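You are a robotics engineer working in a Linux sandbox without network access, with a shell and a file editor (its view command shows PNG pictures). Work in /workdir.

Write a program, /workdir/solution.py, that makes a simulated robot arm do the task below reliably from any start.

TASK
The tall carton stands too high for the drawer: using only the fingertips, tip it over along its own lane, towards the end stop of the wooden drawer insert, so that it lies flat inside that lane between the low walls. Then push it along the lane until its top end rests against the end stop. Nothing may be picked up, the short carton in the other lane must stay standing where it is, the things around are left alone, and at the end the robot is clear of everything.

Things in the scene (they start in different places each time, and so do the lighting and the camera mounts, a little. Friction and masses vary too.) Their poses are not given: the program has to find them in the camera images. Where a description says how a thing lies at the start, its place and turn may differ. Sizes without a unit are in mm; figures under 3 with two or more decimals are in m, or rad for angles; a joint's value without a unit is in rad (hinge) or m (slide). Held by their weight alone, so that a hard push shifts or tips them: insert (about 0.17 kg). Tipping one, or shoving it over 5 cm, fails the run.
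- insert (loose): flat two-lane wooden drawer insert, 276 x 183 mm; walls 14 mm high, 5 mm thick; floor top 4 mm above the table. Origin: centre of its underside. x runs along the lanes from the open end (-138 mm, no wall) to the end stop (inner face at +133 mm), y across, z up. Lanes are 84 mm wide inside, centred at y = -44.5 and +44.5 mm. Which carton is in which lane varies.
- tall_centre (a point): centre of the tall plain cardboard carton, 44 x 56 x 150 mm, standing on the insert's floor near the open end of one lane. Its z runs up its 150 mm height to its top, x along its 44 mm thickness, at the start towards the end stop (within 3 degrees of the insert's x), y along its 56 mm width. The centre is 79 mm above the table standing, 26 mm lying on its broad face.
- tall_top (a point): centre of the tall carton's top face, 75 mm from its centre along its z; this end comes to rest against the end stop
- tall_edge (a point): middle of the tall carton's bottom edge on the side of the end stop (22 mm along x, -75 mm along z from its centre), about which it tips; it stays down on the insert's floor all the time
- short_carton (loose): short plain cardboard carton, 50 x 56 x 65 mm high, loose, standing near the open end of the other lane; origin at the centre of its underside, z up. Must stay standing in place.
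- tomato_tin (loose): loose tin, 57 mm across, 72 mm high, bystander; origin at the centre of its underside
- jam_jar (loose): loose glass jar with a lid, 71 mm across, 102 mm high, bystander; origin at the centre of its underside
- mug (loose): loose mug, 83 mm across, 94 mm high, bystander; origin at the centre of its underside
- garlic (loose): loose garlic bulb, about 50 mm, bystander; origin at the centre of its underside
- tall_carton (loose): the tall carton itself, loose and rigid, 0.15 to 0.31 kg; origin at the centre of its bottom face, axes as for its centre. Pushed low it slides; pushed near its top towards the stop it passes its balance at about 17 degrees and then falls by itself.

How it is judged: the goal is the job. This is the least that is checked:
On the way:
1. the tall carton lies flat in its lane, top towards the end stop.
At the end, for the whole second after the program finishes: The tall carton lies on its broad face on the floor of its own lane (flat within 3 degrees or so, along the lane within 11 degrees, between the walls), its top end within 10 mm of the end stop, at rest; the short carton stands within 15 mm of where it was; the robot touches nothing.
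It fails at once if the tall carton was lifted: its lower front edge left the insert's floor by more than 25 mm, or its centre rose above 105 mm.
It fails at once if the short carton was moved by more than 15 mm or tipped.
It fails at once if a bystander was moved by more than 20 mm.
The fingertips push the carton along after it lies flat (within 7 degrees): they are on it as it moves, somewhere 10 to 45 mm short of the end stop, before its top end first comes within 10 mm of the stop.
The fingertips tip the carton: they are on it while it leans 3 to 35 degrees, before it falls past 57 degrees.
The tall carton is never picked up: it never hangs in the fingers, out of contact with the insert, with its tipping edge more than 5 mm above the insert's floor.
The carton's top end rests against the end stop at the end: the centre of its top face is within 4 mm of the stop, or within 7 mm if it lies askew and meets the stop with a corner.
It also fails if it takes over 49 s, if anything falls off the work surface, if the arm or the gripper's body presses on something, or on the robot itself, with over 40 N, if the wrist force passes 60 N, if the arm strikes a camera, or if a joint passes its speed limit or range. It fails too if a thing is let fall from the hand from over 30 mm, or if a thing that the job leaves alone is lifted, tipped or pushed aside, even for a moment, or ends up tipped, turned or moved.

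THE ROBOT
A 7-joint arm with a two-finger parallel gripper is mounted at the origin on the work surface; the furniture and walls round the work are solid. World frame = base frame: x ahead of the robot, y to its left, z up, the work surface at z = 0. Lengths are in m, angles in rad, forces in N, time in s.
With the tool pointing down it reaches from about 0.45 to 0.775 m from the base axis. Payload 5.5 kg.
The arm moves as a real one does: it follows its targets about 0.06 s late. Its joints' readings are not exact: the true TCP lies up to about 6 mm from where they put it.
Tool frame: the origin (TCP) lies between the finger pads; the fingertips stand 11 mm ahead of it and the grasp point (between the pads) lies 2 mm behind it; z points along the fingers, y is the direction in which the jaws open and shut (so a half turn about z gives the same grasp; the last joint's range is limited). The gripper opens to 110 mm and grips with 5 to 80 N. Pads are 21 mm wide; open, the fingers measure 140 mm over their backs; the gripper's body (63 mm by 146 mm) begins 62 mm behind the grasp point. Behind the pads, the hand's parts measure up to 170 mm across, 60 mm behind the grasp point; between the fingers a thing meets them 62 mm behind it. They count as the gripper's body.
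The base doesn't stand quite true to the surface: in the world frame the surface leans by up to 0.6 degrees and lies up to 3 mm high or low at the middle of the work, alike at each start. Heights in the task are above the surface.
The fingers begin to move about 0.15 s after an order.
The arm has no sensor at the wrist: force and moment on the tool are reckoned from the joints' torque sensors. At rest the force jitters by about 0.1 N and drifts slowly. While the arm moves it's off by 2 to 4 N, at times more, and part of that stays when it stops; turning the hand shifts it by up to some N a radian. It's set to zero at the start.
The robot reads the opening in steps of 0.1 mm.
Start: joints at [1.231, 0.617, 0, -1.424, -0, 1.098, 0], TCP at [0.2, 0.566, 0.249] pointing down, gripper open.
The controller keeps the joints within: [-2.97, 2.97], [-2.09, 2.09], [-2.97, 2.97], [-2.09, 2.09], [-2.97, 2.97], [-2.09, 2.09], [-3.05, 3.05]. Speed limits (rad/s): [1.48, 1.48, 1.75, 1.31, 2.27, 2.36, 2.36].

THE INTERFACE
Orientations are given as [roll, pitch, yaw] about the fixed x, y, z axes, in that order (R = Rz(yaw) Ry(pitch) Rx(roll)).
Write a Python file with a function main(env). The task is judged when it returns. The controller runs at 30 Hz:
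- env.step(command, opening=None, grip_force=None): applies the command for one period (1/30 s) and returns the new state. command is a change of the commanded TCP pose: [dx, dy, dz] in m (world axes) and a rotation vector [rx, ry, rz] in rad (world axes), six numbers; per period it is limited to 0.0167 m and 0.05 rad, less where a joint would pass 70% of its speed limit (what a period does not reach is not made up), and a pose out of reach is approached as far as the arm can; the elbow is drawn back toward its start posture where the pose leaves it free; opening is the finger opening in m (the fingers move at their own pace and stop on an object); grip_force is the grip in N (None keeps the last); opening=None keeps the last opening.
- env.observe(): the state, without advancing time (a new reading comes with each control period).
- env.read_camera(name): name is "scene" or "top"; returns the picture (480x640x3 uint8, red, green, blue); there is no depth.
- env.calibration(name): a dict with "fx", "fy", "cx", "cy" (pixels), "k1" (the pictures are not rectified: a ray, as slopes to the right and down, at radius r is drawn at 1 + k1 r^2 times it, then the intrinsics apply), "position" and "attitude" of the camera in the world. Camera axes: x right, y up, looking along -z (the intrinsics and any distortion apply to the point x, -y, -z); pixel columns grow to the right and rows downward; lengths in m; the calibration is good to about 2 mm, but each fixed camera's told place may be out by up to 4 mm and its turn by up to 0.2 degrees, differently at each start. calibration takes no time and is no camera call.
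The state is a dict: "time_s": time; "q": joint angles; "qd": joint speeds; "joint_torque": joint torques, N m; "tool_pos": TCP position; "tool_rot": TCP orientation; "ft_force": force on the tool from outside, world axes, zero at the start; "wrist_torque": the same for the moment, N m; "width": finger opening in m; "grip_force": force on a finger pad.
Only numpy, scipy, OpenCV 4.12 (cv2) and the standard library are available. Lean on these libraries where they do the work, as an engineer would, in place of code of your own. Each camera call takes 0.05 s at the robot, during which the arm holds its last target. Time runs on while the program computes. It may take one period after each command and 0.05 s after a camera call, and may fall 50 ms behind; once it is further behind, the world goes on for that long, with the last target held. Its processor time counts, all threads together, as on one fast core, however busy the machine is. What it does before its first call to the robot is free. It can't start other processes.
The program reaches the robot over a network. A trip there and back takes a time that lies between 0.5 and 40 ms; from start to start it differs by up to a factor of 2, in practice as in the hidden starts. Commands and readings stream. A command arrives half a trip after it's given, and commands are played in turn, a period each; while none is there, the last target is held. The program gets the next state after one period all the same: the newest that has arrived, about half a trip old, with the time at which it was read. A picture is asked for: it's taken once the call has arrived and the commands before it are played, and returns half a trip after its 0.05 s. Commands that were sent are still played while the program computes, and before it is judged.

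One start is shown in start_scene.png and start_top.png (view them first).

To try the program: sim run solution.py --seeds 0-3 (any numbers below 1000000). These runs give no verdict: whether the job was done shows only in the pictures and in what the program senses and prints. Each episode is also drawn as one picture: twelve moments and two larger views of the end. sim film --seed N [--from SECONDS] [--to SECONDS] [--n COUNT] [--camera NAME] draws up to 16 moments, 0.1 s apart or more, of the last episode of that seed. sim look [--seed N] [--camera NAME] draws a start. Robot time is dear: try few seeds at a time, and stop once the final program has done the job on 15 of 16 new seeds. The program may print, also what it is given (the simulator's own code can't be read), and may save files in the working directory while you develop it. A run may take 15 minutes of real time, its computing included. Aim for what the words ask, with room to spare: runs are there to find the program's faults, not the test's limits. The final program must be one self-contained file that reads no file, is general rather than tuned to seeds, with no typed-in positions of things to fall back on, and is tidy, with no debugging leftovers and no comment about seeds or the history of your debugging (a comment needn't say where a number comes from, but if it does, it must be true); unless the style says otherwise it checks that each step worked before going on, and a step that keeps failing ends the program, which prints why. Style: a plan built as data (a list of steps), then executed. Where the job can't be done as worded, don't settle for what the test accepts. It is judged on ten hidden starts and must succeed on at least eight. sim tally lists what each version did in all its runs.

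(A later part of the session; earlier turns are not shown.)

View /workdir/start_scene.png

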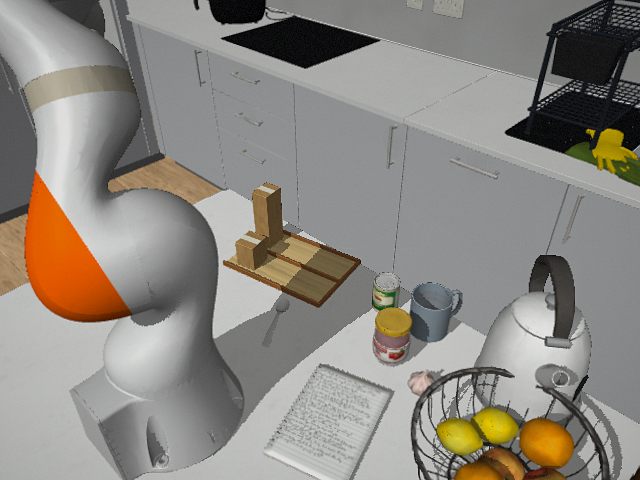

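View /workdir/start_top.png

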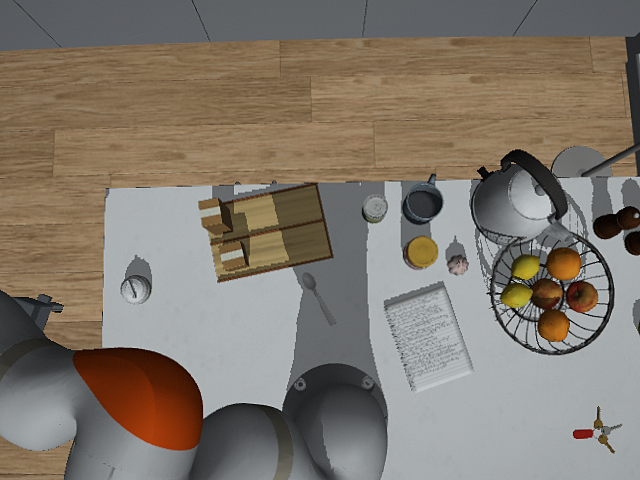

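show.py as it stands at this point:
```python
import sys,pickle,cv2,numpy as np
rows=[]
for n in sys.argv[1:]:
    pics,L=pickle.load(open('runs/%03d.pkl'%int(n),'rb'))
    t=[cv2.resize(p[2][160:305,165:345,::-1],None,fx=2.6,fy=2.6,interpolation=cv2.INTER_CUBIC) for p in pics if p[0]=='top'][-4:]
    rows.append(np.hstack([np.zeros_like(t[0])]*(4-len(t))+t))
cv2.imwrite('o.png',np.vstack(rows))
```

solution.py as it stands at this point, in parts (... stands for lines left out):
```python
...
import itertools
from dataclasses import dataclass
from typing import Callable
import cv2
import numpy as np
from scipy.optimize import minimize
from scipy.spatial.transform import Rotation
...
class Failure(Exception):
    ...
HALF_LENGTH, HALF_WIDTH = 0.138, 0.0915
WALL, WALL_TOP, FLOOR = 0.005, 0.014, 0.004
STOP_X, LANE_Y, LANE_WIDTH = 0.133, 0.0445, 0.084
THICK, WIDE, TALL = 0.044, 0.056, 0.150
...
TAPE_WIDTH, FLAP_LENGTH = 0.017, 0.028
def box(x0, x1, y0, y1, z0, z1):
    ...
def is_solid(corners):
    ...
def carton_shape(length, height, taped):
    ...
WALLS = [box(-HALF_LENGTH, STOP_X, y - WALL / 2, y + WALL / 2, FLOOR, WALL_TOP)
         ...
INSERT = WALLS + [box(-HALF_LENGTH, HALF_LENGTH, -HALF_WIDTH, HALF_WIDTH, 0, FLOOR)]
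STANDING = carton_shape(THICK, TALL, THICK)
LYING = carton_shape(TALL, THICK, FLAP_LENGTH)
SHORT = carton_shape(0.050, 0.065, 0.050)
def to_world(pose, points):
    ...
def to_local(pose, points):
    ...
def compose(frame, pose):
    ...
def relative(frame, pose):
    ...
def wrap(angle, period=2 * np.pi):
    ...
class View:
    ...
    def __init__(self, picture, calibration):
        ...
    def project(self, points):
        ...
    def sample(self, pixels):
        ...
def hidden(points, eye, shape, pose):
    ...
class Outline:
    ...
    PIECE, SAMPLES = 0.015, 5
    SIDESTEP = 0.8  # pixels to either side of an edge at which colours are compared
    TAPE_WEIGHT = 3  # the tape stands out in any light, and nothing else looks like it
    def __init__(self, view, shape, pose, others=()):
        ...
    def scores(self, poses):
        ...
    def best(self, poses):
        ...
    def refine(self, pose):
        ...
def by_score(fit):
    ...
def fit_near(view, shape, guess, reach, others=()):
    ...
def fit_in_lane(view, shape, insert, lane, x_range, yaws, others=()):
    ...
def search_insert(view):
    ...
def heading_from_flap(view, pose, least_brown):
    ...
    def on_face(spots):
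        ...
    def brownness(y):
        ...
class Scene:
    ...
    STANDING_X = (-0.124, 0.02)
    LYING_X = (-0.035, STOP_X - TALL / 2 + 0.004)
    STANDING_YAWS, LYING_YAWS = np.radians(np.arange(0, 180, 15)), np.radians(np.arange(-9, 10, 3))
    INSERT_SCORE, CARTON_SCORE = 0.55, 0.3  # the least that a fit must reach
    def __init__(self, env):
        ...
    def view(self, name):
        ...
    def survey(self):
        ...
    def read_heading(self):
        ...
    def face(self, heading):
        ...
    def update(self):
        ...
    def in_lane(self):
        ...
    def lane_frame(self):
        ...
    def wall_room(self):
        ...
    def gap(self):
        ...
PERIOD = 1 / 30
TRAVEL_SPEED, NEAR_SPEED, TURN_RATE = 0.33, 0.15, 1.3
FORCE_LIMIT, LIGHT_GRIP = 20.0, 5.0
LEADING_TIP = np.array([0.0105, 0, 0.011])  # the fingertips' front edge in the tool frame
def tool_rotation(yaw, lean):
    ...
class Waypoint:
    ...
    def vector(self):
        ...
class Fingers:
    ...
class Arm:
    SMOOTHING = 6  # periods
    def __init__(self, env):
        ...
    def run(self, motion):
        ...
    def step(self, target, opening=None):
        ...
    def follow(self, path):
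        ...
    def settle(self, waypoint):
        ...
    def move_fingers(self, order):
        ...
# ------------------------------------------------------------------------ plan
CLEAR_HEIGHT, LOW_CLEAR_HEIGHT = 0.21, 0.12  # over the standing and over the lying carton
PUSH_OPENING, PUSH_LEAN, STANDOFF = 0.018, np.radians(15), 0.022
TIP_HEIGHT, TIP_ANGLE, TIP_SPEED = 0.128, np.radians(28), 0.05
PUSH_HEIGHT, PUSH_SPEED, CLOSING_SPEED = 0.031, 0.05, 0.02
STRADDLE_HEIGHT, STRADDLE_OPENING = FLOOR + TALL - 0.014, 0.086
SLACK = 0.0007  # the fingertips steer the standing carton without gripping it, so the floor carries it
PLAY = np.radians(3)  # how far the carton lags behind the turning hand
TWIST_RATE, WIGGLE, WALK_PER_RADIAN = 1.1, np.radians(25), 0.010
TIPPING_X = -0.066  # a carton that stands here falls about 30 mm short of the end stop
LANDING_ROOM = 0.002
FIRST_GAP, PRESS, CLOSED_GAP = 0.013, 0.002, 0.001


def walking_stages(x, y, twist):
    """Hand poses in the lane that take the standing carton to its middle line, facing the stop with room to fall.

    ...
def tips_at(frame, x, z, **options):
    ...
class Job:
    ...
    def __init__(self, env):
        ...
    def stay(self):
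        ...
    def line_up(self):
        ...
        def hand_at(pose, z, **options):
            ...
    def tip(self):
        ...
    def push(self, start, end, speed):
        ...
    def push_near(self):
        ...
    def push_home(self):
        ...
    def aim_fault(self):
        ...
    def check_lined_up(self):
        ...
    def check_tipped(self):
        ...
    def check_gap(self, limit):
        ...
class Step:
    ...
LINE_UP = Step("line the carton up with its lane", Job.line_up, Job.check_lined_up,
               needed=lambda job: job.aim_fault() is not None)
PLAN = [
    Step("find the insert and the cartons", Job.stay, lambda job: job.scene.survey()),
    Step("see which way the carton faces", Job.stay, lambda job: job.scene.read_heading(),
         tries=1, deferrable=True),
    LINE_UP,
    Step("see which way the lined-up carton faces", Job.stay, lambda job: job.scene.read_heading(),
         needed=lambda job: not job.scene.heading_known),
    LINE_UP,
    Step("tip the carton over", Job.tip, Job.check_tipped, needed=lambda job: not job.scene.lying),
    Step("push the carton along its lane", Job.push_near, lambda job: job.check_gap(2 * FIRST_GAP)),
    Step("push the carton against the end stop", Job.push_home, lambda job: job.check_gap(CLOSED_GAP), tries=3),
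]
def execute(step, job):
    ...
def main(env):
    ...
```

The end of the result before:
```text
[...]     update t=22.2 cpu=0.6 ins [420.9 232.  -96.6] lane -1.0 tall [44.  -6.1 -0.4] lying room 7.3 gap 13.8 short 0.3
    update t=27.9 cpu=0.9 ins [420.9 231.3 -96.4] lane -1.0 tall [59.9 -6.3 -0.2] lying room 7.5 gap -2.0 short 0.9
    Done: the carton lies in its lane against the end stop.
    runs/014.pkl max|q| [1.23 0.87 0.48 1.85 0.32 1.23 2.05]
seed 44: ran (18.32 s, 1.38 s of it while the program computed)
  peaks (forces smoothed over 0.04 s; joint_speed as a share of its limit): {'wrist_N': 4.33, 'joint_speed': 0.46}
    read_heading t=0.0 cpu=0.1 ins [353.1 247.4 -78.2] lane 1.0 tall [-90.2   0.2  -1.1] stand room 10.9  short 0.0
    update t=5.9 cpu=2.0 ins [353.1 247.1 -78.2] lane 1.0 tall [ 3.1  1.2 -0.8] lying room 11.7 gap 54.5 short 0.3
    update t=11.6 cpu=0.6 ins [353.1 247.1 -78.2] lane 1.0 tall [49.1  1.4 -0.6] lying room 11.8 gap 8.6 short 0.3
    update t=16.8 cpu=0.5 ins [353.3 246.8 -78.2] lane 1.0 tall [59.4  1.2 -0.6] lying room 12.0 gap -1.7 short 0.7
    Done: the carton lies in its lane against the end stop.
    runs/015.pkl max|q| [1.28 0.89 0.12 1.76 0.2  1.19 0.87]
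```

```bash
cd /workdir; sed -i 's/PLAY = np.radians(3)/PLAY = np.radians(2)/; s/^LANDING_ROOM = 0.002/LANDING_ROOM = 0.004  # least room to a wall for the falling carton/; s/TIPPING_X = -0.066  # a carton that stands here falls about 30 mm/TIPPING_X = -0.070  # a carton that stands here falls over 30 mm/' solution.py; cat solution.py devtail.py > dev.py; for s in 10 48 114 308; do sim run dev.py --seeds $s | grep -v -e survey -e '1 run' -e printed; done; sim tally; python3 show.py 8 9 13 16 17
```

View /workdir/o.png

```bash
cd /workdir; cat solution.py; awk 'length>120' solution.py
```

```text
seed 10: ran (30.34 s, 2.36 s of it while the program computed)
  peaks (forces smoothed over 0.04 s; joint_speed as a share of its limit): {'wrist_N': 4.87, 'joint_speed': 0.4}
    read_heading t=0.0 cpu=0.1 ins [444.3 128.3 -98.9] lane 1.0 tall [-94.8   3.9   3. ] stand room 1.3  short 0.0
    update t=8.8 cpu=2.1 ins [444.3 128.2 -99. ] lane 1.0 tall [-92.5  -1.7  -0.4] stand room 11.1  short 0.0
    update t=15.7 cpu=2.1 ins [444.2 127.6 -99.1] lane 1.0 tall [ 3.1 -2.3 -1.4] lying room 9.9 gap 54.2 short 0.3
    update t=22.4 cpu=0.6 ins [444.3 127.7 -99.1] lane 1.0 tall [46.6 -1.9 -0.7] lying room 11.2 gap 11.1 short 0.3
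    update t=28.8 cpu=0.5 ins [444.3 127.3 -99.2] lane 1.0 tall [58.5 -1.9 -0.6] lying room 11.3 gap -0.8 short 0.6
    Done: the carton lies in its lane against the end stop.
    runs/016.pkl max|q| [1.23 0.93 0.13 1.7  0.17 1.23 1.09]
seed 10 drawn, picture: /workdir/pics/film_63_10.png
seed 48: ran (35.4 s, 2.48 s of it while the program computed)
  peaks (forces smoothed over 0.04 s; joint_speed as a share of its limit): {'wrist_N': 4.31, 'joint_speed': 0.67}
    read_heading t=0.0 cpu=0.3 ins [375.8 247.3 -85.3] lane -1.0 tall [-97.3   6.5  82.4] stand room -138.7  short 0.0
    see which way the carton faces: neither camera shows which side has the tape flap
    update t=8.2 cpu=2.0 ins [375.8 247.6 -85.3] lane -1.0 tall [-81.1  -0.8  -0.8] stand room 10.8  short 0.1
    read_heading t=8.2 cpu=0.2 ins [375.8 247.6 -85.3] lane -1.0 tall [-81.1  -0.8 179.2] stand room 12.4  short 0.1
    update t=18.2 cpu=1.1 ins [375.8 247.3 -85.3] lane -1.0 tall [-71.3   0.1  -1.1] stand room 10.7  short 0.1
    update t=23.7 cpu=1.6 ins [375.8 246.9 -85.1] lane -1.0 tall [22.1 -0.8 -0.6] lying room 12.4 gap 35.6 short 0.1
    update t=28.8 cpu=0.6 ins [375.8 247.  -85.1] lane -1.0 tall [51.3 -1.3 -0.6] lying room 11.9 gap 6.4 short 0.1
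    update t=33.9 cpu=0.4 ins [375.9 246.2 -84.9] lane -1.0 tall [59.  -1.2 -0.5] lying room 12.1 gap -1.3 short 1.0
    Done: the carton lies in its lane against the end stop.
    runs/017.pkl max|q| [1.32 0.82 0.68 1.95 0.55 1.16 2.18]
seed 48 drawn, picture: /workdir/pics/film_64_48.png
seed 114: ran (35.57 s, 2.56 s of it while the program computed)
  peaks (forces smoothed over 0.04 s; joint_speed as a share of its limit): {'wrist_N': 4.29, 'joint_speed': 0.6}
    read_heading t=0.0 cpu=0.2 ins [376.5 235.7 -84.9] lane -1.0 tall [-73.2  -1.1  81. ] stand room -131.1  short 0.0
    see which way the carton faces: neither camera shows which side has the tape flap
    update t=8.9 cpu=1.9 ins [376.6 235.7 -84.9] lane -1.0 tall [-49.   -6.4  -0.5] stand room 6.2  short 0.0
    line the carton up with its lane: the carton would fall too near the end stop
    update t=17.9 cpu=1.6 ins [376.5 235.6 -84.9] lane -1.0 tall [-70.3  -2.   -1.1] stand room 8.7  short 0.1
    read_heading t=17.9 cpu=0.1 ins [376.5 235.6 -84.9] lane -1.0 tall [-70.3  -2.   -1.1] stand room 8.7  short 0.1
    update t=23.6 cpu=1.8 ins [376.5 235.3 -84.8] lane -1.0 tall [24.6 -3.1  0.2] lying room 10.7 gap 33.4 short 0.1
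    update t=28.9 cpu=0.5 ins [376.5 235.3 -84.8] lane -1.0 tall [50.7 -4.  -0.4] lying room 9.5 gap 7.1 short 0.1
    update t=34.0 cpu=0.5 ins [376.6 234.2 -84.6] lane -1.0 tall [58.8 -4.2 -0.1] lying room 9.7 gap -0.8 short 0.5
    Done: the carton lies in its lane against the end stop.
    runs/018.pkl max|q| [1.26 0.8  0.52 2.03 0.4  1.14 2.05]
seed 114 drawn, picture: /workdir/pics/film_65_114.png
seed 308: ran (34.87 s, 2.35 s of it while the program computed)
  peaks (forces smoothed over 0.04 s; joint_speed as a share of its limit): {'wrist_N': 4.29, 'joint_speed': 0.69}
    read_heading t=0.0 cpu=0.2 ins [339. 248. -90.] lane -1.0 tall [-69.7  -1.2  71.8] stand room -128.9  short 0.0
    see which way the carton faces: neither camera shows which side has the tape flap
    update t=7.9 cpu=1.4 ins [339. 248. -90.] lane -1.0 tall [-64.5  -3.8  -0.9] stand room 7.4  short 0.0
    read_heading t=7.9 cpu=0.1 ins [339. 248. -90.] lane -1.0 tall [-64.5  -3.8 179.1] stand room 10.5  short 0.0
    update t=17.8 cpu=1.9 ins [339. 248. -90.] lane -1.0 tall [-63.8   0.4  -2.1] stand room 8.0  short 0.0
    update t=23.4 cpu=1.8 ins [339.  247.6 -89.8] lane -1.0 tall [30.1 -0.9 -0.5] lying room 12.5 gap 27.7 short 0.3
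    update t=28.3 cpu=0.5 ins [339.  247.6 -89.9] lane -1.0 tall [49.1 -0.8 -0.3] lying room 12.7 gap 8.7 short 0.2
    update t=33.3 cpu=0.6 ins [339.  246.4 -89.6] lane -1.0 tall [59.1 -0.6 -0.6] lying room 12.6 gap -1.3 short 1.6
    Done: the carton lies in its lane against the end stop.
    runs/019.pkl max|q| [1.37 0.8  0.66 2.03 0.52 1.15 2.14]
seed 308 drawn, picture: /workdir/pics/film_66_308.png
version 1, grab.py: 2 runs, on seeds 0-1; peak wrist force 0 N, highest fall 0 mm, largest shift of a thing to be left alone 0 mm
version 2, grab.py: 42 runs, on seeds 2-11,18,20,23,25-26,29,36,38,42,44,48,57,62-63,65,68,70-71,74,76,78,86,90,99,103,105-106,109-111,114,117; peak wrist force 0 N, highest fall 0 mm, largest shift of a thing to be left alone 0 mm
version 3, look.py: 1 runs, on seeds 26; peak wrist force 8 N, highest fall 0 mm, largest shift of a thing to be left alone 0 mm
version 4, dev.py: 2 runs, on seeds 0-1; peak wrist force 4 N, highest fall 0 mm, largest shift of a thing to be left alone 1 mm
version 5, look.py: 1 runs, on seeds 8; peak wrist force 8 N, highest fall 0 mm, largest shift of a thing to be left alone 0 mm
version 6, dev.py: 3 runs, on seeds 68,90,103; peak wrist force 9 N, highest fall 0 mm, largest shift of a thing to be left alone 12 mm
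version 7, dev.py: 3 runs, on seeds 68,90,103; peak wrist force 5 N, highest fall 1 mm, largest shift of a thing to be left alone 1 mm
version 8, dev.py: 8 runs, on seeds 11,44,99,103,203,230,269,284; peak wrist force 5 N, highest fall 0 mm, largest shift of a thing to be left alone 1 mm
version 9, dev.py: 4 runs, on seeds 10,48,114,308; peak wrist force 5 N, highest fall 0 mm, largest shift of a thing to be left alone 1 mm
The program as it stands hasn't run.
```

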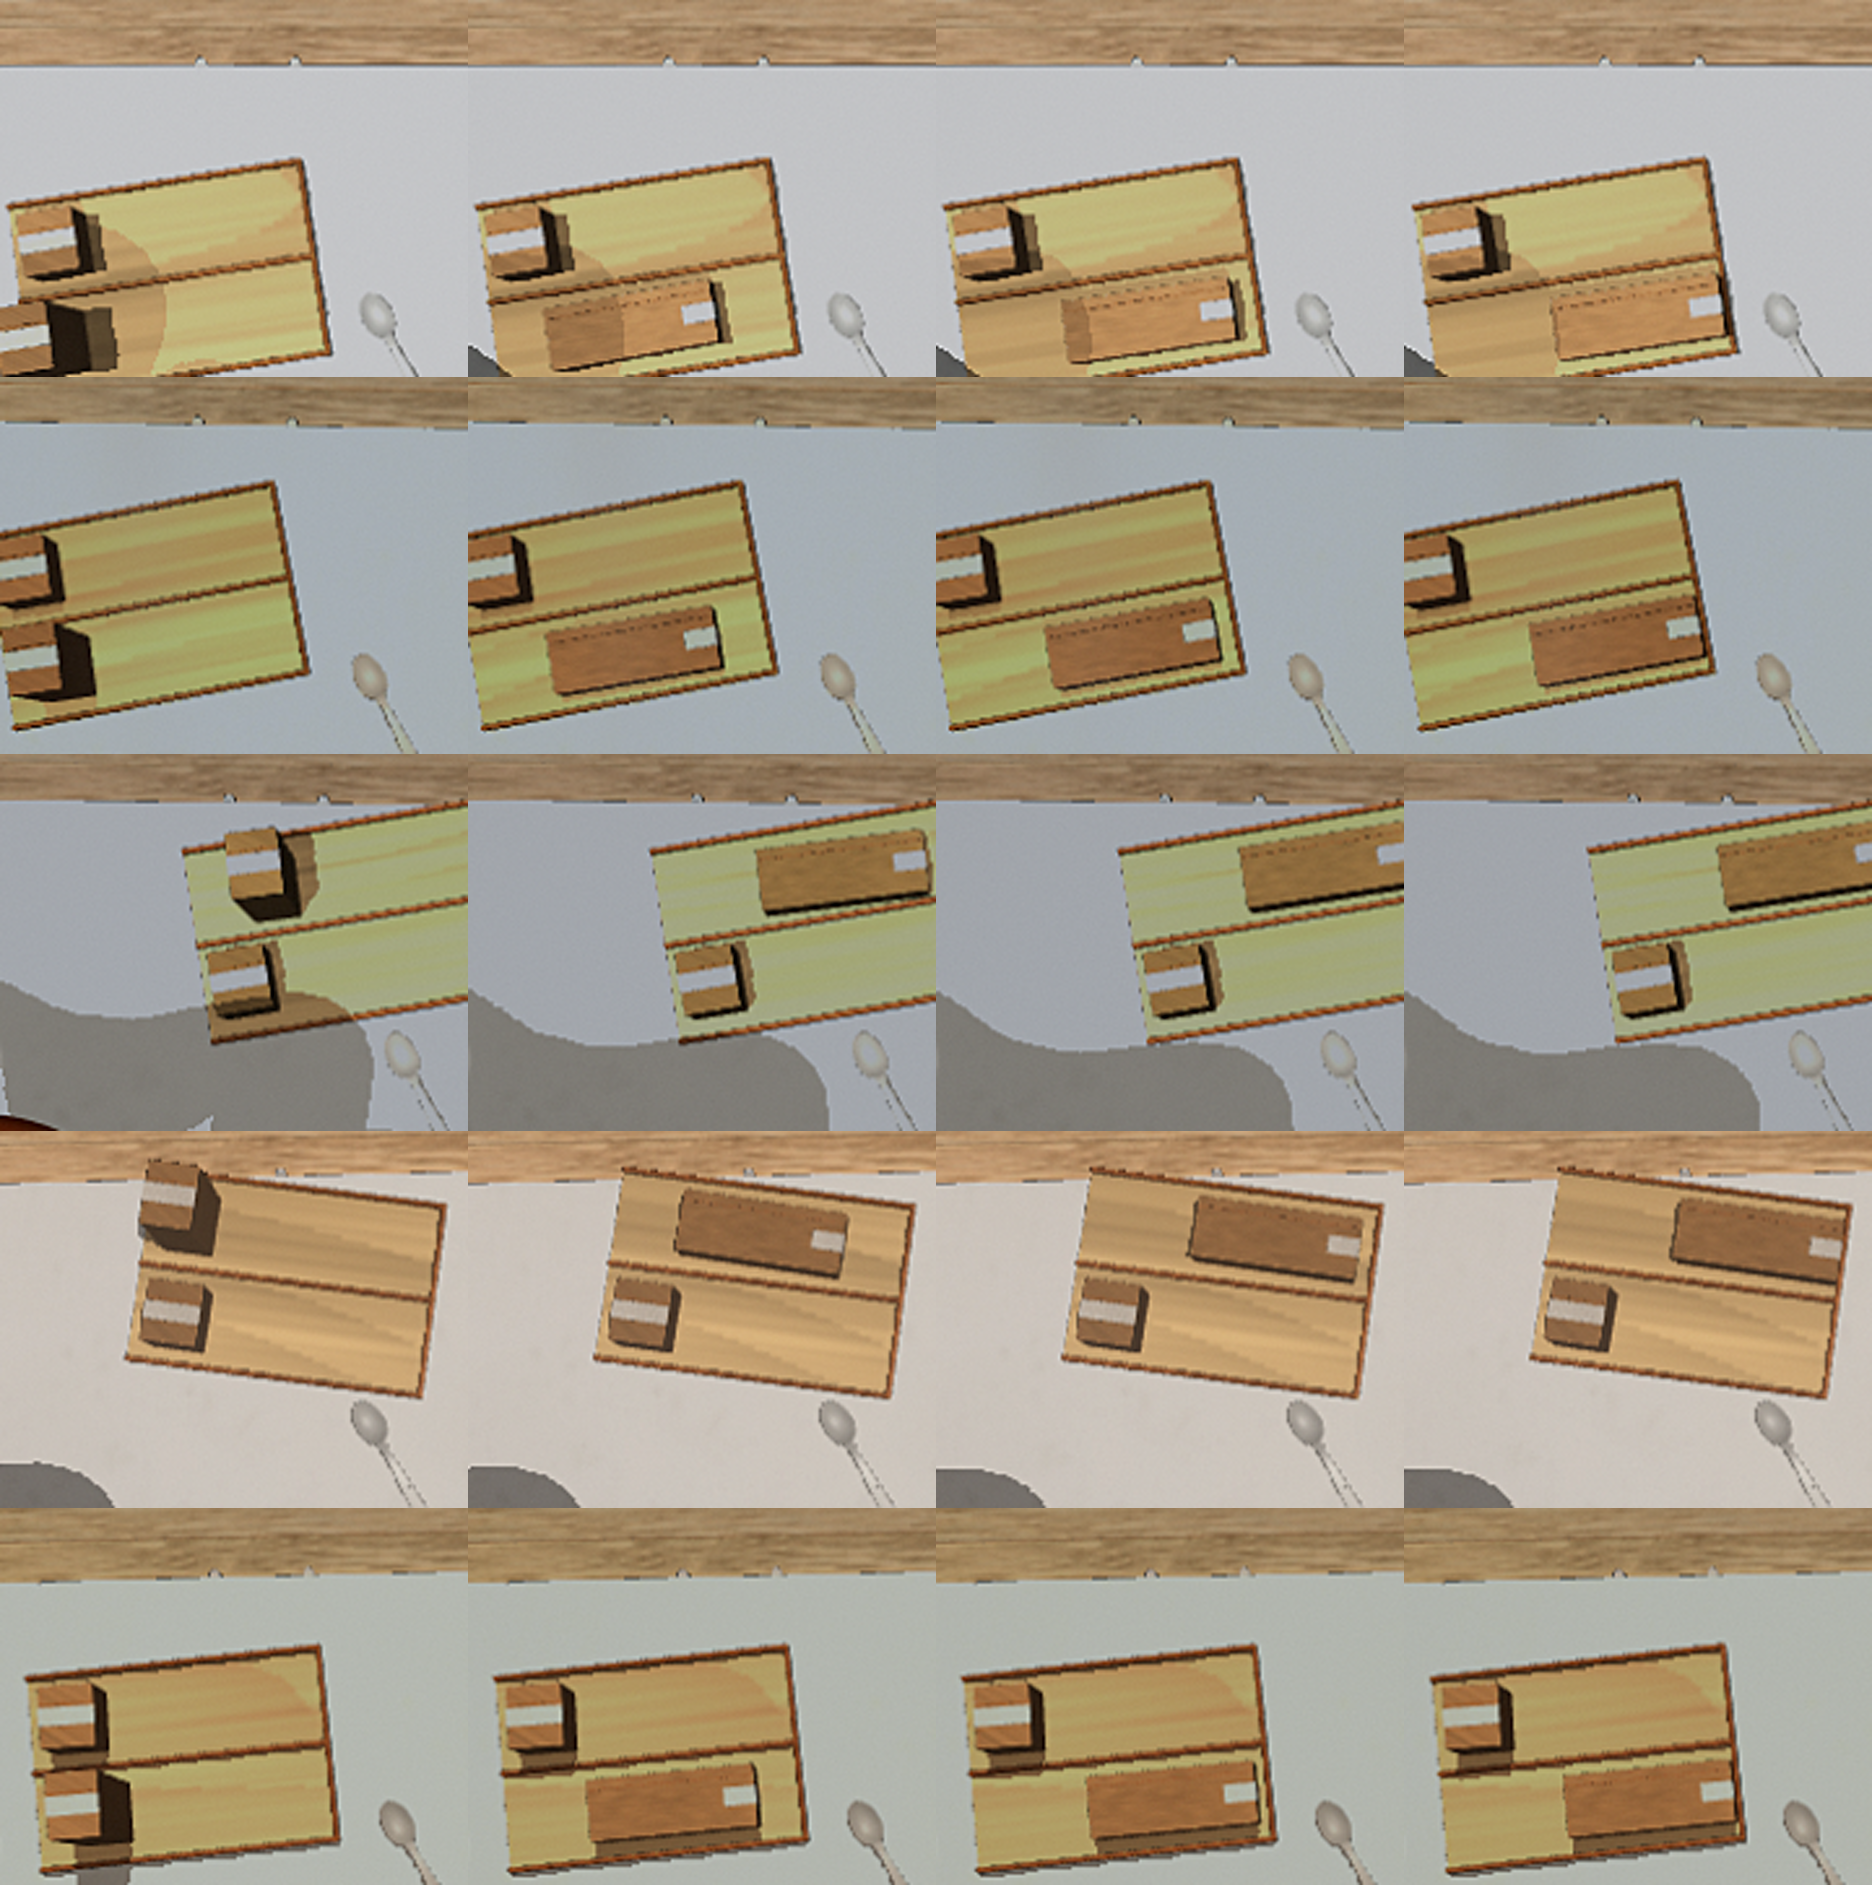

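```text
"""Tip the tall carton over in its lane and push it against the end stop.

The job is the list PLAN at the end of this file. Each step's motion is a list of waypoints
built from the latest look; the arm then stands clear and the cameras check the result.
Things are located by fitting the edges of their known shapes to the pictures.
Planar poses are (x, y, yaw); units are m, rad, s and N.
"""
import itertools
from dataclasses import dataclass
from typing import Callable

import cv2
import numpy as np
from scipy.optimize import minimize
from scipy.spatial.transform import Rotation

cv2.setNumThreads(1)


class Failure(Exception):
    """The job cannot go on."""


# -------------------------------------------------------------------- geometry
HALF_LENGTH, HALF_WIDTH = 0.138, 0.0915
WALL, WALL_TOP, FLOOR = 0.005, 0.014, 0.004
STOP_X, LANE_Y, LANE_WIDTH = 0.133, 0.0445, 0.084
THICK, WIDE, TALL = 0.044, 0.056, 0.150
# Pale tape runs over each carton's top along its x, and a flap of it down the tall one's back.
TAPE_WIDTH, FLAP_LENGTH = 0.017, 0.028


def box(x0, x1, y0, y1, z0, z1):
    return np.array([[x0, y0, z0], [x1, y1, z1]])


def is_solid(corners):
    """Tape is a box without thickness."""
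    return np.all(corners[1] > corners[0])


def carton_shape(length, height, taped):
    """A carton on the insert's floor, with tape over the front `taped` of its upper face."""
    top = FLOOR + height
    return [box(-length / 2, length / 2, -WIDE / 2, WIDE / 2, FLOOR, top),
            box(length / 2 - taped, length / 2, -TAPE_WIDTH / 2, TAPE_WIDTH / 2, top, top)]


WALLS = [box(-HALF_LENGTH, STOP_X, y - WALL / 2, y + WALL / 2, FLOOR, WALL_TOP)
         for y in (-2 * LANE_Y, 0, 2 * LANE_Y)]
WALLS.append(box(STOP_X, HALF_LENGTH, -HALF_WIDTH, HALF_WIDTH, FLOOR, WALL_TOP))
INSERT = WALLS + [box(-HALF_LENGTH, HALF_LENGTH, -HALF_WIDTH, HALF_WIDTH, 0, FLOOR)]
STANDING = carton_shape(THICK, TALL, THICK)
LYING = carton_shape(TALL, THICK, FLAP_LENGTH)
SHORT = carton_shape(0.050, 0.065, 0.050)


def to_world(pose, points):
    """Points given in the frame of a planar pose, in the world."""
    c, s = np.cos(pose[2]), np.sin(pose[2])
    return np.asarray(points) @ np.array([[c, s, 0], [-s, c, 0], [0, 0, 1]]) + [pose[0], pose[1], 0]


def to_local(pose, points):
    return to_world((0, 0, -pose[2]), np.asarray(points) - [pose[0], pose[1], 0])


def compose(frame, pose):
    return np.array([*to_world(frame, [pose[0], pose[1], 0])[:2], frame[2] + pose[2]])


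def relative(frame, pose):
    return np.array([*to_local(frame, [pose[0], pose[1], 0])[:2], wrap(pose[2] - frame[2])])


def wrap(angle, period=2 * np.pi):
    return (angle + period / 2) % period - period / 2


# ---------------------------------------------------------------------- vision
class View:
    """One picture with its calibration."""

    def __init__(self, picture, calibration):
        self.cal = calibration
        self.position = np.asarray(calibration["position"])
        self.axes = Rotation.from_euler("xyz", calibration["attitude"]).as_matrix() * [1, -1, -1]
        r, g, b = cv2.split(np.log(cv2.GaussianBlur(picture.astype(np.float32), (0, 0), 0.6) + 20))
        # Brightness, redness, yellowness: the ratios weigh more, so shadows make weak edges.
        self.colour = cv2.merge([0.6 * g, 3 * (r - g), 1.5 * (g - b)])

    def project(self, points):
        p = (points - self.position) @ self.axes
        slope = p[..., :2] / p[..., 2:]
        slope = slope * (1 + self.cal["k1"] * (slope[..., :1] ** 2 + slope[..., 1:] ** 2))
        return slope * [self.cal["fx"], self.cal["fy"]] + [self.cal["cx"], self.cal["cy"]]

    def sample(self, pixels):
        rows = pixels.reshape(len(pixels), -1, 2).astype(np.float32)
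        values = cv2.remap(self.colour, rows, None, cv2.INTER_LINEAR, borderMode=cv2.BORDER_REPLICATE)
        return values.reshape(*pixels.shape[:-1], 3)


def hidden(points, eye, shape, pose):
    """Which world points the shape at the pose hides from the eye."""
    start = to_local(pose, points)
    ray = to_local(pose, eye) - start + 1e-12
    result = np.zeros(points.shape[:-1], bool)
    for low, high in filter(is_solid, shape):
        t0, t1 = (low + 2e-4 - start) / ray, (high - 2e-4 - start) / ray
        enter, leave = np.minimum(t0, t1).max(-1), np.maximum(t0, t1).min(-1)
        result |= (enter < leave) & (leave > 0)
    return result


class Outline:
    """The edges of a shape that a view can see near a pose, cut into short pieces."""
    PIECE, SAMPLES = 0.015, 5
    SIDESTEP = 0.8  # pixels to either side of an edge at which colours are compared
    TAPE_WEIGHT = 3  # the tape stands out in any light, and nothing else looks like it

    def __init__(self, view, shape, pose, others=()):
        lines = []
        for corners, axis, i, j in itertools.product(shape, range(3), (0, 1), (0, 1)):
            low, high = corners[:, axis]
            if high - low >= self.PIECE:
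                line = np.empty((round((high - low) / self.PIECE) * self.SAMPLES, 4))
                line[:, axis] = np.linspace(low + 0.002, high - 0.002, len(line))
                line[:, (axis + 1) % 3] = corners[i, (axis + 1) % 3]
                line[:, (axis + 2) % 3] = corners[j, (axis + 2) % 3]
                line[:, 3] = 1 if is_solid(corners) else self.TAPE_WEIGHT
                lines.append(line)
        pieces = np.unique(np.concatenate(lines).reshape(-1, self.SAMPLES, 4), axis=0)
        world = to_world(pose, pieces[..., :3])
        covered = [hidden(world, view.position, *body) for body in [(shape, pose), *others]]
        pieces = pieces[~np.any(covered, axis=(0, 2))]
        self.view, self.pieces, self.weights = view, pieces[..., :3], pieces[:, 0, 3]

    def scores(self, poses):
        """For each pose, from 0 to 1, how clearly the picture shows the edges there."""
        pixels = self.view.project(np.array([to_world(pose, self.pieces) for pose in poses]))
        along = pixels[:, :, -1] - pixels[:, :, 0]
        length = np.linalg.norm(along, axis=-1)
        across = (along[..., ::-1] * [1, -1] * self.SIDESTEP / length[..., None])[:, :, None]
        step = (self.view.sample(pixels + across) - self.view.sample(pixels - across)).mean(axis=2)
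        return np.average(np.tanh(2 * np.linalg.norm(step, axis=-1)), weights=length * self.weights, axis=1)

    def best(self, poses):
        """The best of the poses and its score."""
        scores = self.scores(poses)
        return poses[np.argmax(scores)], scores.max()

    def refine(self, pose):
        simplex = pose + np.vstack([np.zeros(3), np.diag([0.002, 0.002, 0.02])])
        result = minimize(lambda p: -self.scores([p])[0], pose, method="Nelder-Mead",
                          options={"initial_simplex": simplex, "xatol": 3e-4, "fatol": 1e-4})
        return result.x, -result.fun


def by_score(fit):
    return fit[1]


def fit_near(view, shape, guess, reach, others=()):
    """Pose and score of a shape that lies within about `reach` of the guess."""
    shifts = np.linspace(-reach, reach, 2 * round(reach / 0.002) + 1)
    outline = Outline(view, shape, guess, others)
    return outline.refine(outline.best([compose(guess, (x, y, 0)) for x in shifts for y in shifts])[0])


def fit_in_lane(view, shape, insert, lane, x_range, yaws, others=()):
    """Pose and score of a carton whose centre is within x_range in a lane of the insert."""
    others = [(INSERT, insert), *others]
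    places = list(itertools.product(np.arange(*x_range, 0.003), lane + np.linspace(-0.012, 0.012, 9)))
    coarse = []
    for yaw in yaws:
        outline = Outline(view, shape, compose(insert, (np.mean(x_range), lane, yaw)), others)
        coarse.append(outline.best([compose(insert, (x, y, yaw)) for x, y in places]))
    fine = [Outline(view, shape, pose, others).refine(pose) for pose, _ in sorted(coarse, key=by_score)[-2:]]
    return max(fine, key=by_score)


def search_insert(view):
    """Coarse pose of the insert: match its reddish walls in a plan view of the work area."""
    cell, half = 0.003, 60
    xs, ys = np.arange(0.05, 0.9, cell), np.arange(-0.5, 0.6, cell)
    grid = np.stack([*np.meshgrid(xs, ys), np.full((len(ys), len(xs)), WALL_TOP)], axis=-1)
    redness = np.ascontiguousarray(view.sample(view.project(grid))[..., 1])
    ridges = cv2.morphologyEx(redness, cv2.MORPH_TOPHAT, np.ones((5, 5), np.uint8))
    ridges = cv2.GaussianBlur(np.minimum(ridges, 0.6), (0, 0), 1.2)
    walls = np.zeros((2 * half + 1, 2 * half + 1), np.float32)
    for corners in WALLS:
        low, high = np.round(corners[:, :2] / cell + half).astype(int)
        cv2.rectangle(walls, low, high, 1.0, cv2.FILLED)
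    matches = []
    for degrees in range(-180, 180, 3):
        turned = cv2.warpAffine(walls, cv2.getRotationMatrix2D((half, half), -degrees, 1), walls.shape)
        _, peak, _, (i, j) = cv2.minMaxLoc(cv2.matchTemplate(ridges, turned - turned.mean(), cv2.TM_CCORR))
        matches.append((np.array([xs[i + half], ys[j + half], np.radians(degrees)]), peak))
    return max(matches, key=by_score)[0]


def heading_from_flap(view, pose, least_brown):
    """The standing carton's yaw, with its back told by the flap; None if the view leaves it open."""
    pose, _ = fit_near(view, STANDING, pose, 0.008)
    side = np.sign(to_local(pose, view.position)[0])

    def on_face(spots):
        """Pixels of spots (y, depth in flap lengths) on the broad face that is towards the camera."""
        return view.project(to_world(pose, [[side * THICK / 2, y, FLOOR + TALL - FLAP_LENGTH * depth]
                                            for y, depth in spots]))

    def brownness(y):
        patch = on_face(itertools.product((y - 0.002, y, y + 0.002), (0.55, 0.65, 0.75)))
        return np.median(view.sample(patch)[:, 1:].sum(axis=1))

    corner, beside, below = on_face([(0, 0), (TAPE_WIDTH, 0), (0, 1)])
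    depth_in_pixels = abs(np.linalg.det([beside - corner, below - corner])) / np.linalg.norm(beside - corner)
    left, middle, right = (brownness(y) for y in (-WIDE / 3, 0, WIDE / 3))
    flanks = min(left, right)
    # The arm is as pale as the tape, so bare cardboard must show on both sides.
    if depth_in_pixels < 1.4 or flanks < max(least_brown, 0.7 * left, 0.7 * right) or 0.6 < middle / flanks < 0.8:
        return None
    flap_seen = middle < 0.7 * flanks
    return pose[2] + (np.pi if flap_seen == (side > 0) else 0)


class Scene:
    """What the cameras last showed: world poses of the insert and the cartons."""
    STANDING_X = (-0.124, 0.02)
    LYING_X = (-0.035, STOP_X - TALL / 2 + 0.004)
    STANDING_YAWS, LYING_YAWS = np.radians(np.arange(0, 180, 15)), np.radians(np.arange(-9, 10, 3))
    INSERT_SCORE, CARTON_SCORE = 0.55, 0.3  # the least that a fit must reach

    def __init__(self, env):
        self.env = env
        self.insert = self.tall = self.short = self.short_start = self.lane = None
        self.lying = self.heading_known = False

    def view(self, name):
        return View(self.env.read_camera(name), self.env.calibration(name))

    def survey(self):
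        """Find everything from scratch."""
        view = self.view("top")
        insert, score = fit_near(view, INSERT, search_insert(view), 0.002)
        if score < self.INSERT_SCORE:
            return "the insert is not to be seen"
        layouts = []
        for lane in (-LANE_Y, LANE_Y):
            tall = fit_in_lane(view, STANDING, insert, lane, self.STANDING_X, self.STANDING_YAWS)
            short = fit_in_lane(view, SHORT, insert, -lane, self.STANDING_X, [0])
            layouts.append(((lane, tall, short), tall[1] + short[1]))
        lane, tall, short = max(layouts, key=by_score)[0]
        if min(tall[1], short[1]) < self.CARTON_SCORE:
            return "the cartons are not to be seen"
        self.insert, self.lane, self.tall, self.short, self.short_start = insert, lane, tall[0], short[0], short[0]
        self.face(insert[2])
        return None

    def read_heading(self):
        """Tell the standing carton's back from its front, with whichever camera can."""
        for name, least_brown in (("top", 0.35), ("scene", 0.6)):
            heading = heading_from_flap(self.view(name), self.tall, least_brown)
            if heading is not None:
                self.face(heading)
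                self.heading_known = True
                return None
        return "neither camera shows which side has the tape flap"

    def face(self, heading):
        """Of the two yaws that give the same outline, take the one nearer the heading."""
        self.tall[2] = heading + wrap(self.tall[2] - heading, np.pi)

    def update(self):
        """Look again after the tall carton has been moved."""
        view = self.view("top")
        self.insert, score = fit_near(view, INSERT, self.insert, 0.006)
        self.short, _ = fit_near(view, SHORT, self.short, 0.004)
        others = [(SHORT, self.short)]
        where = (self.insert, self.lane)
        fits = [(*fit_in_lane(view, LYING, *where, self.LYING_X, self.LYING_YAWS, others), True)]
        if not self.lying:
            fits.append((*fit_in_lane(view, STANDING, *where, self.STANDING_X, self.STANDING_YAWS, others), False))
        self.tall, tall_score, self.lying = max(fits, key=by_score)
        self.face(self.insert[2])
        if score < self.INSERT_SCORE or tall_score < self.CARTON_SCORE:
            raise Failure("the insert or the tall carton is no longer where it can be expected")
        if np.linalg.norm((self.short - self.short_start)[:2]) > 0.012:
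            raise Failure("the short carton has moved")

    def in_lane(self):
        """The tall carton's pose from the middle line of its lane."""
        return relative(self.insert, self.tall) - [0, self.lane, 0]

    def lane_frame(self):
        return compose(self.insert, (0, self.lane, 0))

    def wall_room(self):
        """Least room between the lane's walls and the carton, as it lies or as it would fall."""
        start = -TALL / 2 if self.lying else THICK / 2
        corners = [[x, y, 0] for x in (start, start + TALL) for y in (-WIDE / 2, WIDE / 2)]
        return LANE_WIDTH / 2 - np.abs(to_world(self.in_lane(), corners)[:, 1]).max()

    def gap(self):
        """Distance from the end stop to the nearer corner of the lying carton's top end."""
        corners = [[TALL / 2, y, 0] for y in (-WIDE / 2, WIDE / 2)]
        return STOP_X - to_world(self.in_lane(), corners)[:, 0].max()


# ---------------------------------------------------------------------- motion
PERIOD = 1 / 30
TRAVEL_SPEED, NEAR_SPEED, TURN_RATE = 0.33, 0.15, 1.3
FORCE_LIMIT, LIGHT_GRIP = 20.0, 5.0
LEADING_TIP = np.array([0.0105, 0, 0.011])  # the fingertips' front edge in the tool frame


def tool_rotation(yaw, lean):
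    """Fingers down, leaning so that their tips lead towards yaw; the jaws open across it."""
    return Rotation.from_euler("xyz", [np.pi, -lean, yaw])


@dataclass(frozen=True)
class Waypoint:
    position: np.ndarray
    yaw: float
    lean: float = 0.0
    speed: float = TRAVEL_SPEED
    turn_rate: float = TURN_RATE
    stop: bool = False  # come to rest here; other waypoints are rounded off
    opening: float = None  # ordered on setting out for this waypoint

    def vector(self):
        return np.array([*self.position, self.yaw, self.lean])


@dataclass(frozen=True)
class Fingers:
    """Move the fingers with the arm at rest; they must end at the expected width."""
    opening: float
    expected: float


class Arm:
    SMOOTHING = 6  # periods

    def __init__(self, env):
        self.env = env
        self.state = env.observe()
        self.home = Waypoint(np.array(self.state["tool_pos"]), self.state["tool_rot"][2], stop=True)
        self.target = self.home.vector()

    def run(self, motion):
        path = []
        for item in motion:
            if isinstance(item, Fingers):
                self.move_fingers(item)
                continue
            path.append(item)
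            if item.stop:
                self.follow(path)
                self.settle(item)
                path = []

    def step(self, target, opening=None):
        turn = tool_rotation(*target[3:]) * tool_rotation(*self.target[3:]).inv()
        self.state = self.env.step([*(target - self.target)[:3], *turn.as_rotvec()], opening, LIGHT_GRIP)
        self.target = target
        if np.linalg.norm(self.state["ft_force"]) > FORCE_LIMIT:
            raise Failure("the hand has run into something")

    def follow(self, path):
        points, openings = [self.target], []
        for waypoint in path:
            change = waypoint.vector() - points[-1]
            seconds = max(np.linalg.norm(change[:3]) / waypoint.speed, np.linalg.norm(change[3:]) / waypoint.turn_rate)
            count = int(seconds / PERIOD) + 1
            points.extend(np.linspace(points[-1], waypoint.vector(), count + 1)[1:])
            openings += [waypoint.opening] * count
        padded = np.pad(points[1:], ((0, self.SMOOTHING - 1), (0, 0)), mode="edge")
        padded = np.vstack([[self.target] * (self.SMOOTHING - 1), padded])
        smooth = np.lib.stride_tricks.sliding_window_view(padded, self.SMOOTHING, axis=0).mean(axis=-1)
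        for target, opening in itertools.zip_longest(smooth, openings):
            self.step(target, opening)

    def settle(self, waypoint):
        """Wait for the arm to arrive, and make up what the controller's limits cut off."""
        for _ in range(3):
            for _ in range(12):
                self.step(self.target)
                _, pitch, yaw = self.state["tool_rot"]
                reached = np.array([*self.state["tool_pos"], waypoint.yaw + wrap(yaw - waypoint.yaw), -pitch])
                error = reached - waypoint.vector()
                if np.linalg.norm(error[:3]) < 0.0008 and np.linalg.norm(error[3:]) < 0.006:
                    return
            self.target = reached
            self.follow([waypoint])
        raise Failure("the arm cannot reach a waypoint")

    def move_fingers(self, order):
        widths = []
        while len(widths) < 10 or (np.ptp(widths[-4:]) > 0.0003 and len(widths) < 60):
            self.step(self.target, order.opening)
            widths.append(self.state["width"])
        if abs(widths[-1] - order.expected) > 0.005:
            raise Failure(f"the fingers stopped at {widths[-1] * 1000:.0f} mm, not {order.expected * 1000:.0f} mm")


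# ------------------------------------------------------------------------ plan
CLEAR_HEIGHT, LOW_CLEAR_HEIGHT = 0.21, 0.12  # over the standing and over the lying carton
PUSH_OPENING, PUSH_LEAN, STANDOFF = 0.018, np.radians(15), 0.022
TIP_HEIGHT, TIP_ANGLE, TIP_SPEED = 0.128, np.radians(28), 0.05
PUSH_HEIGHT, PUSH_SPEED, CLOSING_SPEED = 0.031, 0.05, 0.02
STRADDLE_HEIGHT, STRADDLE_OPENING = FLOOR + TALL - 0.014, 0.086
SLACK = 0.0007  # the fingertips steer the standing carton without gripping it, so the floor carries it
PLAY = np.radians(2)  # how far the carton lags behind the turning hand
TWIST_RATE, WIGGLE, WALK_PER_RADIAN = 1.1, np.radians(25), 0.010
TIPPING_X = -0.070  # a carton that stands here falls over 30 mm short of the end stop
LANDING_ROOM = 0.004  # least room to a wall for the falling carton
FIRST_GAP, PRESS, CLOSED_GAP = 0.013, 0.002, 0.001


def walking_stages(x, y, twist):
    """Hand poses in the lane that take the standing carton to its middle line, facing the stop with room to fall.

    Dragged by its top, the carton would lean and take the insert along. While it is being turned
    it slides with little force, so it is moved only then, and turned to and fro if it has far to go.
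    """
    way = min(0, TIPPING_X - x)
    yaws = [twist, 0]
    square = twist - wrap(twist, np.pi / 2)
    while np.abs(np.diff(yaws)).sum() * WALK_PER_RADIAN < np.hypot(way, y):
        yaws.insert(-1, square + np.copysign(WIGGLE, square - yaws[-2]))
    yaws[-1] -= np.copysign(PLAY, yaws[-2])
    turned = np.cumsum(np.abs(np.diff(yaws)))
    return np.array([(x, y, twist), *[(x + way * t / turned[-1], 0, yaw) for t, yaw in zip(turned, yaws[1:])]])


def tips_at(frame, x, z, **options):
    """The waypoint that puts the fingertips' front edge at (x, 0, z) of a frame, facing along it."""
    offset = tool_rotation(frame[2], PUSH_LEAN).apply(LEADING_TIP)
    return Waypoint(to_world(frame, [x, 0, z]) - offset, frame[2], PUSH_LEAN, **options)


class Job:
    """The motions and the checks of the steps. A check returns what is wrong, or None."""

    def __init__(self, env):
        self.arm, self.scene = Arm(env), Scene(env)
        self.hand_offset = 0.0  # how far across the lane a twist leaves the carton from where it was sent
        self.pushed_to = None  # where the fingertips left the lying carton's bottom face

    def stay(self):
        return []

    def line_up(self):
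        """Turn and walk the standing carton between the fingertips until it can fall along its lane."""
        stages = walking_stages(*self.scene.in_lane()) - [0, self.hand_offset, 0]
        poses = np.array([compose(self.scene.lane_frame(), stage) for stage in stages])
        # Of the two equal hand turns, take the one that keeps the last joint nearer its middle.
        joint_middle = np.arctan2(poses[0, 1], poses[0, 0]) - np.pi
        mean_yaw = (poses[:, 2].min() + poses[:, 2].max()) / 2
        poses[:, 2] += np.pi * np.round((joint_middle - mean_yaw) / np.pi)

        def hand_at(pose, z, **options):
            return Waypoint(to_world(pose, [0, 0, z]), pose[2], **options)

        return [
            hand_at(poses[0], CLEAR_HEIGHT, opening=STRADDLE_OPENING, stop=True),
            hand_at(poses[0], STRADDLE_HEIGHT, speed=NEAR_SPEED, stop=True),
            Fingers(WIDE - 0.01, expected=WIDE),
            Fingers(WIDE + SLACK, expected=WIDE),
            *[hand_at(pose, STRADDLE_HEIGHT, speed=CLOSING_SPEED, turn_rate=TWIST_RATE, stop=True)
              for pose in poses[1:]],
            Fingers(STRADDLE_OPENING, expected=STRADDLE_OPENING),
            hand_at(poses[-1], CLEAR_HEIGHT + 0.02, speed=NEAR_SPEED),
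            self.arm.home,
        ]

    def tip(self):
        """Push high on the carton's back, along the arc which that spot makes about the front edge."""
        edge = compose(self.scene.tall, (THICK / 2, 0, 0))
        arc = [(TIP_HEIGHT * np.sin(a) - THICK * np.cos(a), FLOOR + TIP_HEIGHT * np.cos(a) + THICK * np.sin(a))
               for a in np.linspace(0, TIP_ANGLE, 8)]
        return [
            tips_at(edge, -THICK - STANDOFF, CLEAR_HEIGHT, opening=PUSH_OPENING, stop=True),
            tips_at(edge, -THICK - STANDOFF, FLOOR + TIP_HEIGHT, speed=NEAR_SPEED),
            *[tips_at(edge, x, z, speed=TIP_SPEED) for x, z in arc],
            tips_at(edge, arc[-1][0], CLEAR_HEIGHT, speed=NEAR_SPEED),
            self.arm.home,
        ]

    def push(self, start, end, speed):
        """Push the carton's bottom face from start to end, both measured along the lane."""
        bottom = to_world(self.scene.in_lane(), [-TALL / 2, 0, 0])
        lane = compose(self.scene.lane_frame(), (0, bottom[1], 0))
        self.pushed_to = to_world(lane, [end, 0, 0])
        return [
            tips_at(lane, start - STANDOFF, LOW_CLEAR_HEIGHT + 0.03, opening=PUSH_OPENING),
            tips_at(lane, start - STANDOFF, LOW_CLEAR_HEIGHT, stop=True),
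            tips_at(lane, start - STANDOFF, PUSH_HEIGHT, speed=NEAR_SPEED),
            tips_at(lane, start - 0.004, PUSH_HEIGHT, speed=PUSH_SPEED),
            tips_at(lane, end, PUSH_HEIGHT, speed=speed, stop=True),
            tips_at(lane, end - STANDOFF, PUSH_HEIGHT, speed=NEAR_SPEED),
            tips_at(lane, end - STANDOFF, LOW_CLEAR_HEIGHT + 0.03),
            self.arm.home,
        ]

    def push_near(self):
        """Stop short by more than the cameras and the arm can be out together."""
        start = self.scene.in_lane()[0] - TALL / 2
        return self.push(start, max(start, STOP_X - TALL - FIRST_GAP), PUSH_SPEED)

    def push_home(self):
        """Go on from the last push by the gap that is seen, so that those errors cancel."""
        start = to_local(self.scene.lane_frame(), self.pushed_to)[0]
        return self.push(start, start + self.scene.gap() + PRESS, CLOSING_SPEED)

    def aim_fault(self):
        if self.scene.lying:
            return None
        if abs(self.scene.in_lane()[2]) > np.pi / 2 or self.scene.wall_room() < LANDING_ROOM:
            return "the carton would not fall along its lane"
        if self.scene.in_lane()[0] > TIPPING_X + 0.008:
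            return "the carton would fall too near the end stop"
        return None

    def check_lined_up(self):
        self.scene.update()
        self.hand_offset += self.scene.in_lane()[1]
        return self.aim_fault()

    def check_tipped(self):
        self.scene.update()
        return None if self.scene.lying else "the carton still stands"

    def check_gap(self, limit):
        self.scene.update()
        if self.scene.wall_room() < -0.003:
            raise Failure("the carton lies on a wall of its lane")
        gap = self.scene.gap()
        return f"the carton is {gap * 1000:.1f} mm short of the end stop" if gap > limit else None


@dataclass(frozen=True)
class Step:
    name: str
    motion: Callable
    check: Callable
    needed: Callable = lambda job: True
    tries: int = 2
    deferrable: bool = False  # if it fails, a later step makes up for it


LINE_UP = Step("line the carton up with its lane", Job.line_up, Job.check_lined_up,
               needed=lambda job: job.aim_fault() is not None)
PLAN = [
    Step("find the insert and the cartons", Job.stay, lambda job: job.scene.survey()),
    Step("see which way the carton faces", Job.stay, lambda job: job.scene.read_heading(),
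         tries=1, deferrable=True),
    LINE_UP,
    Step("see which way the lined-up carton faces", Job.stay, lambda job: job.scene.read_heading(),
         needed=lambda job: not job.scene.heading_known),
    LINE_UP,
    Step("tip the carton over", Job.tip, Job.check_tipped, needed=lambda job: not job.scene.lying),
    Step("push the carton along its lane", Job.push_near, lambda job: job.check_gap(2 * FIRST_GAP)),
    Step("push the carton against the end stop", Job.push_home, lambda job: job.check_gap(CLOSED_GAP), tries=3),
]


def execute(step, job):
    for _ in range(step.tries):
        job.arm.run(step.motion(job))
        fault = step.check(job)
        if not fault:
            return
        print(f"{step.name}: {fault}")
    if not step.deferrable:
        raise Failure(fault)


def main(env):
    job = Job(env)
    for step in PLAN:
        try:
            if step.needed(job):
                execute(step, job)
        except Failure as failure:
            print(f"Gave up at '{step.name}': {failure}.")
            return
    print("Done: the carton lies in its lane against the end stop.")
```

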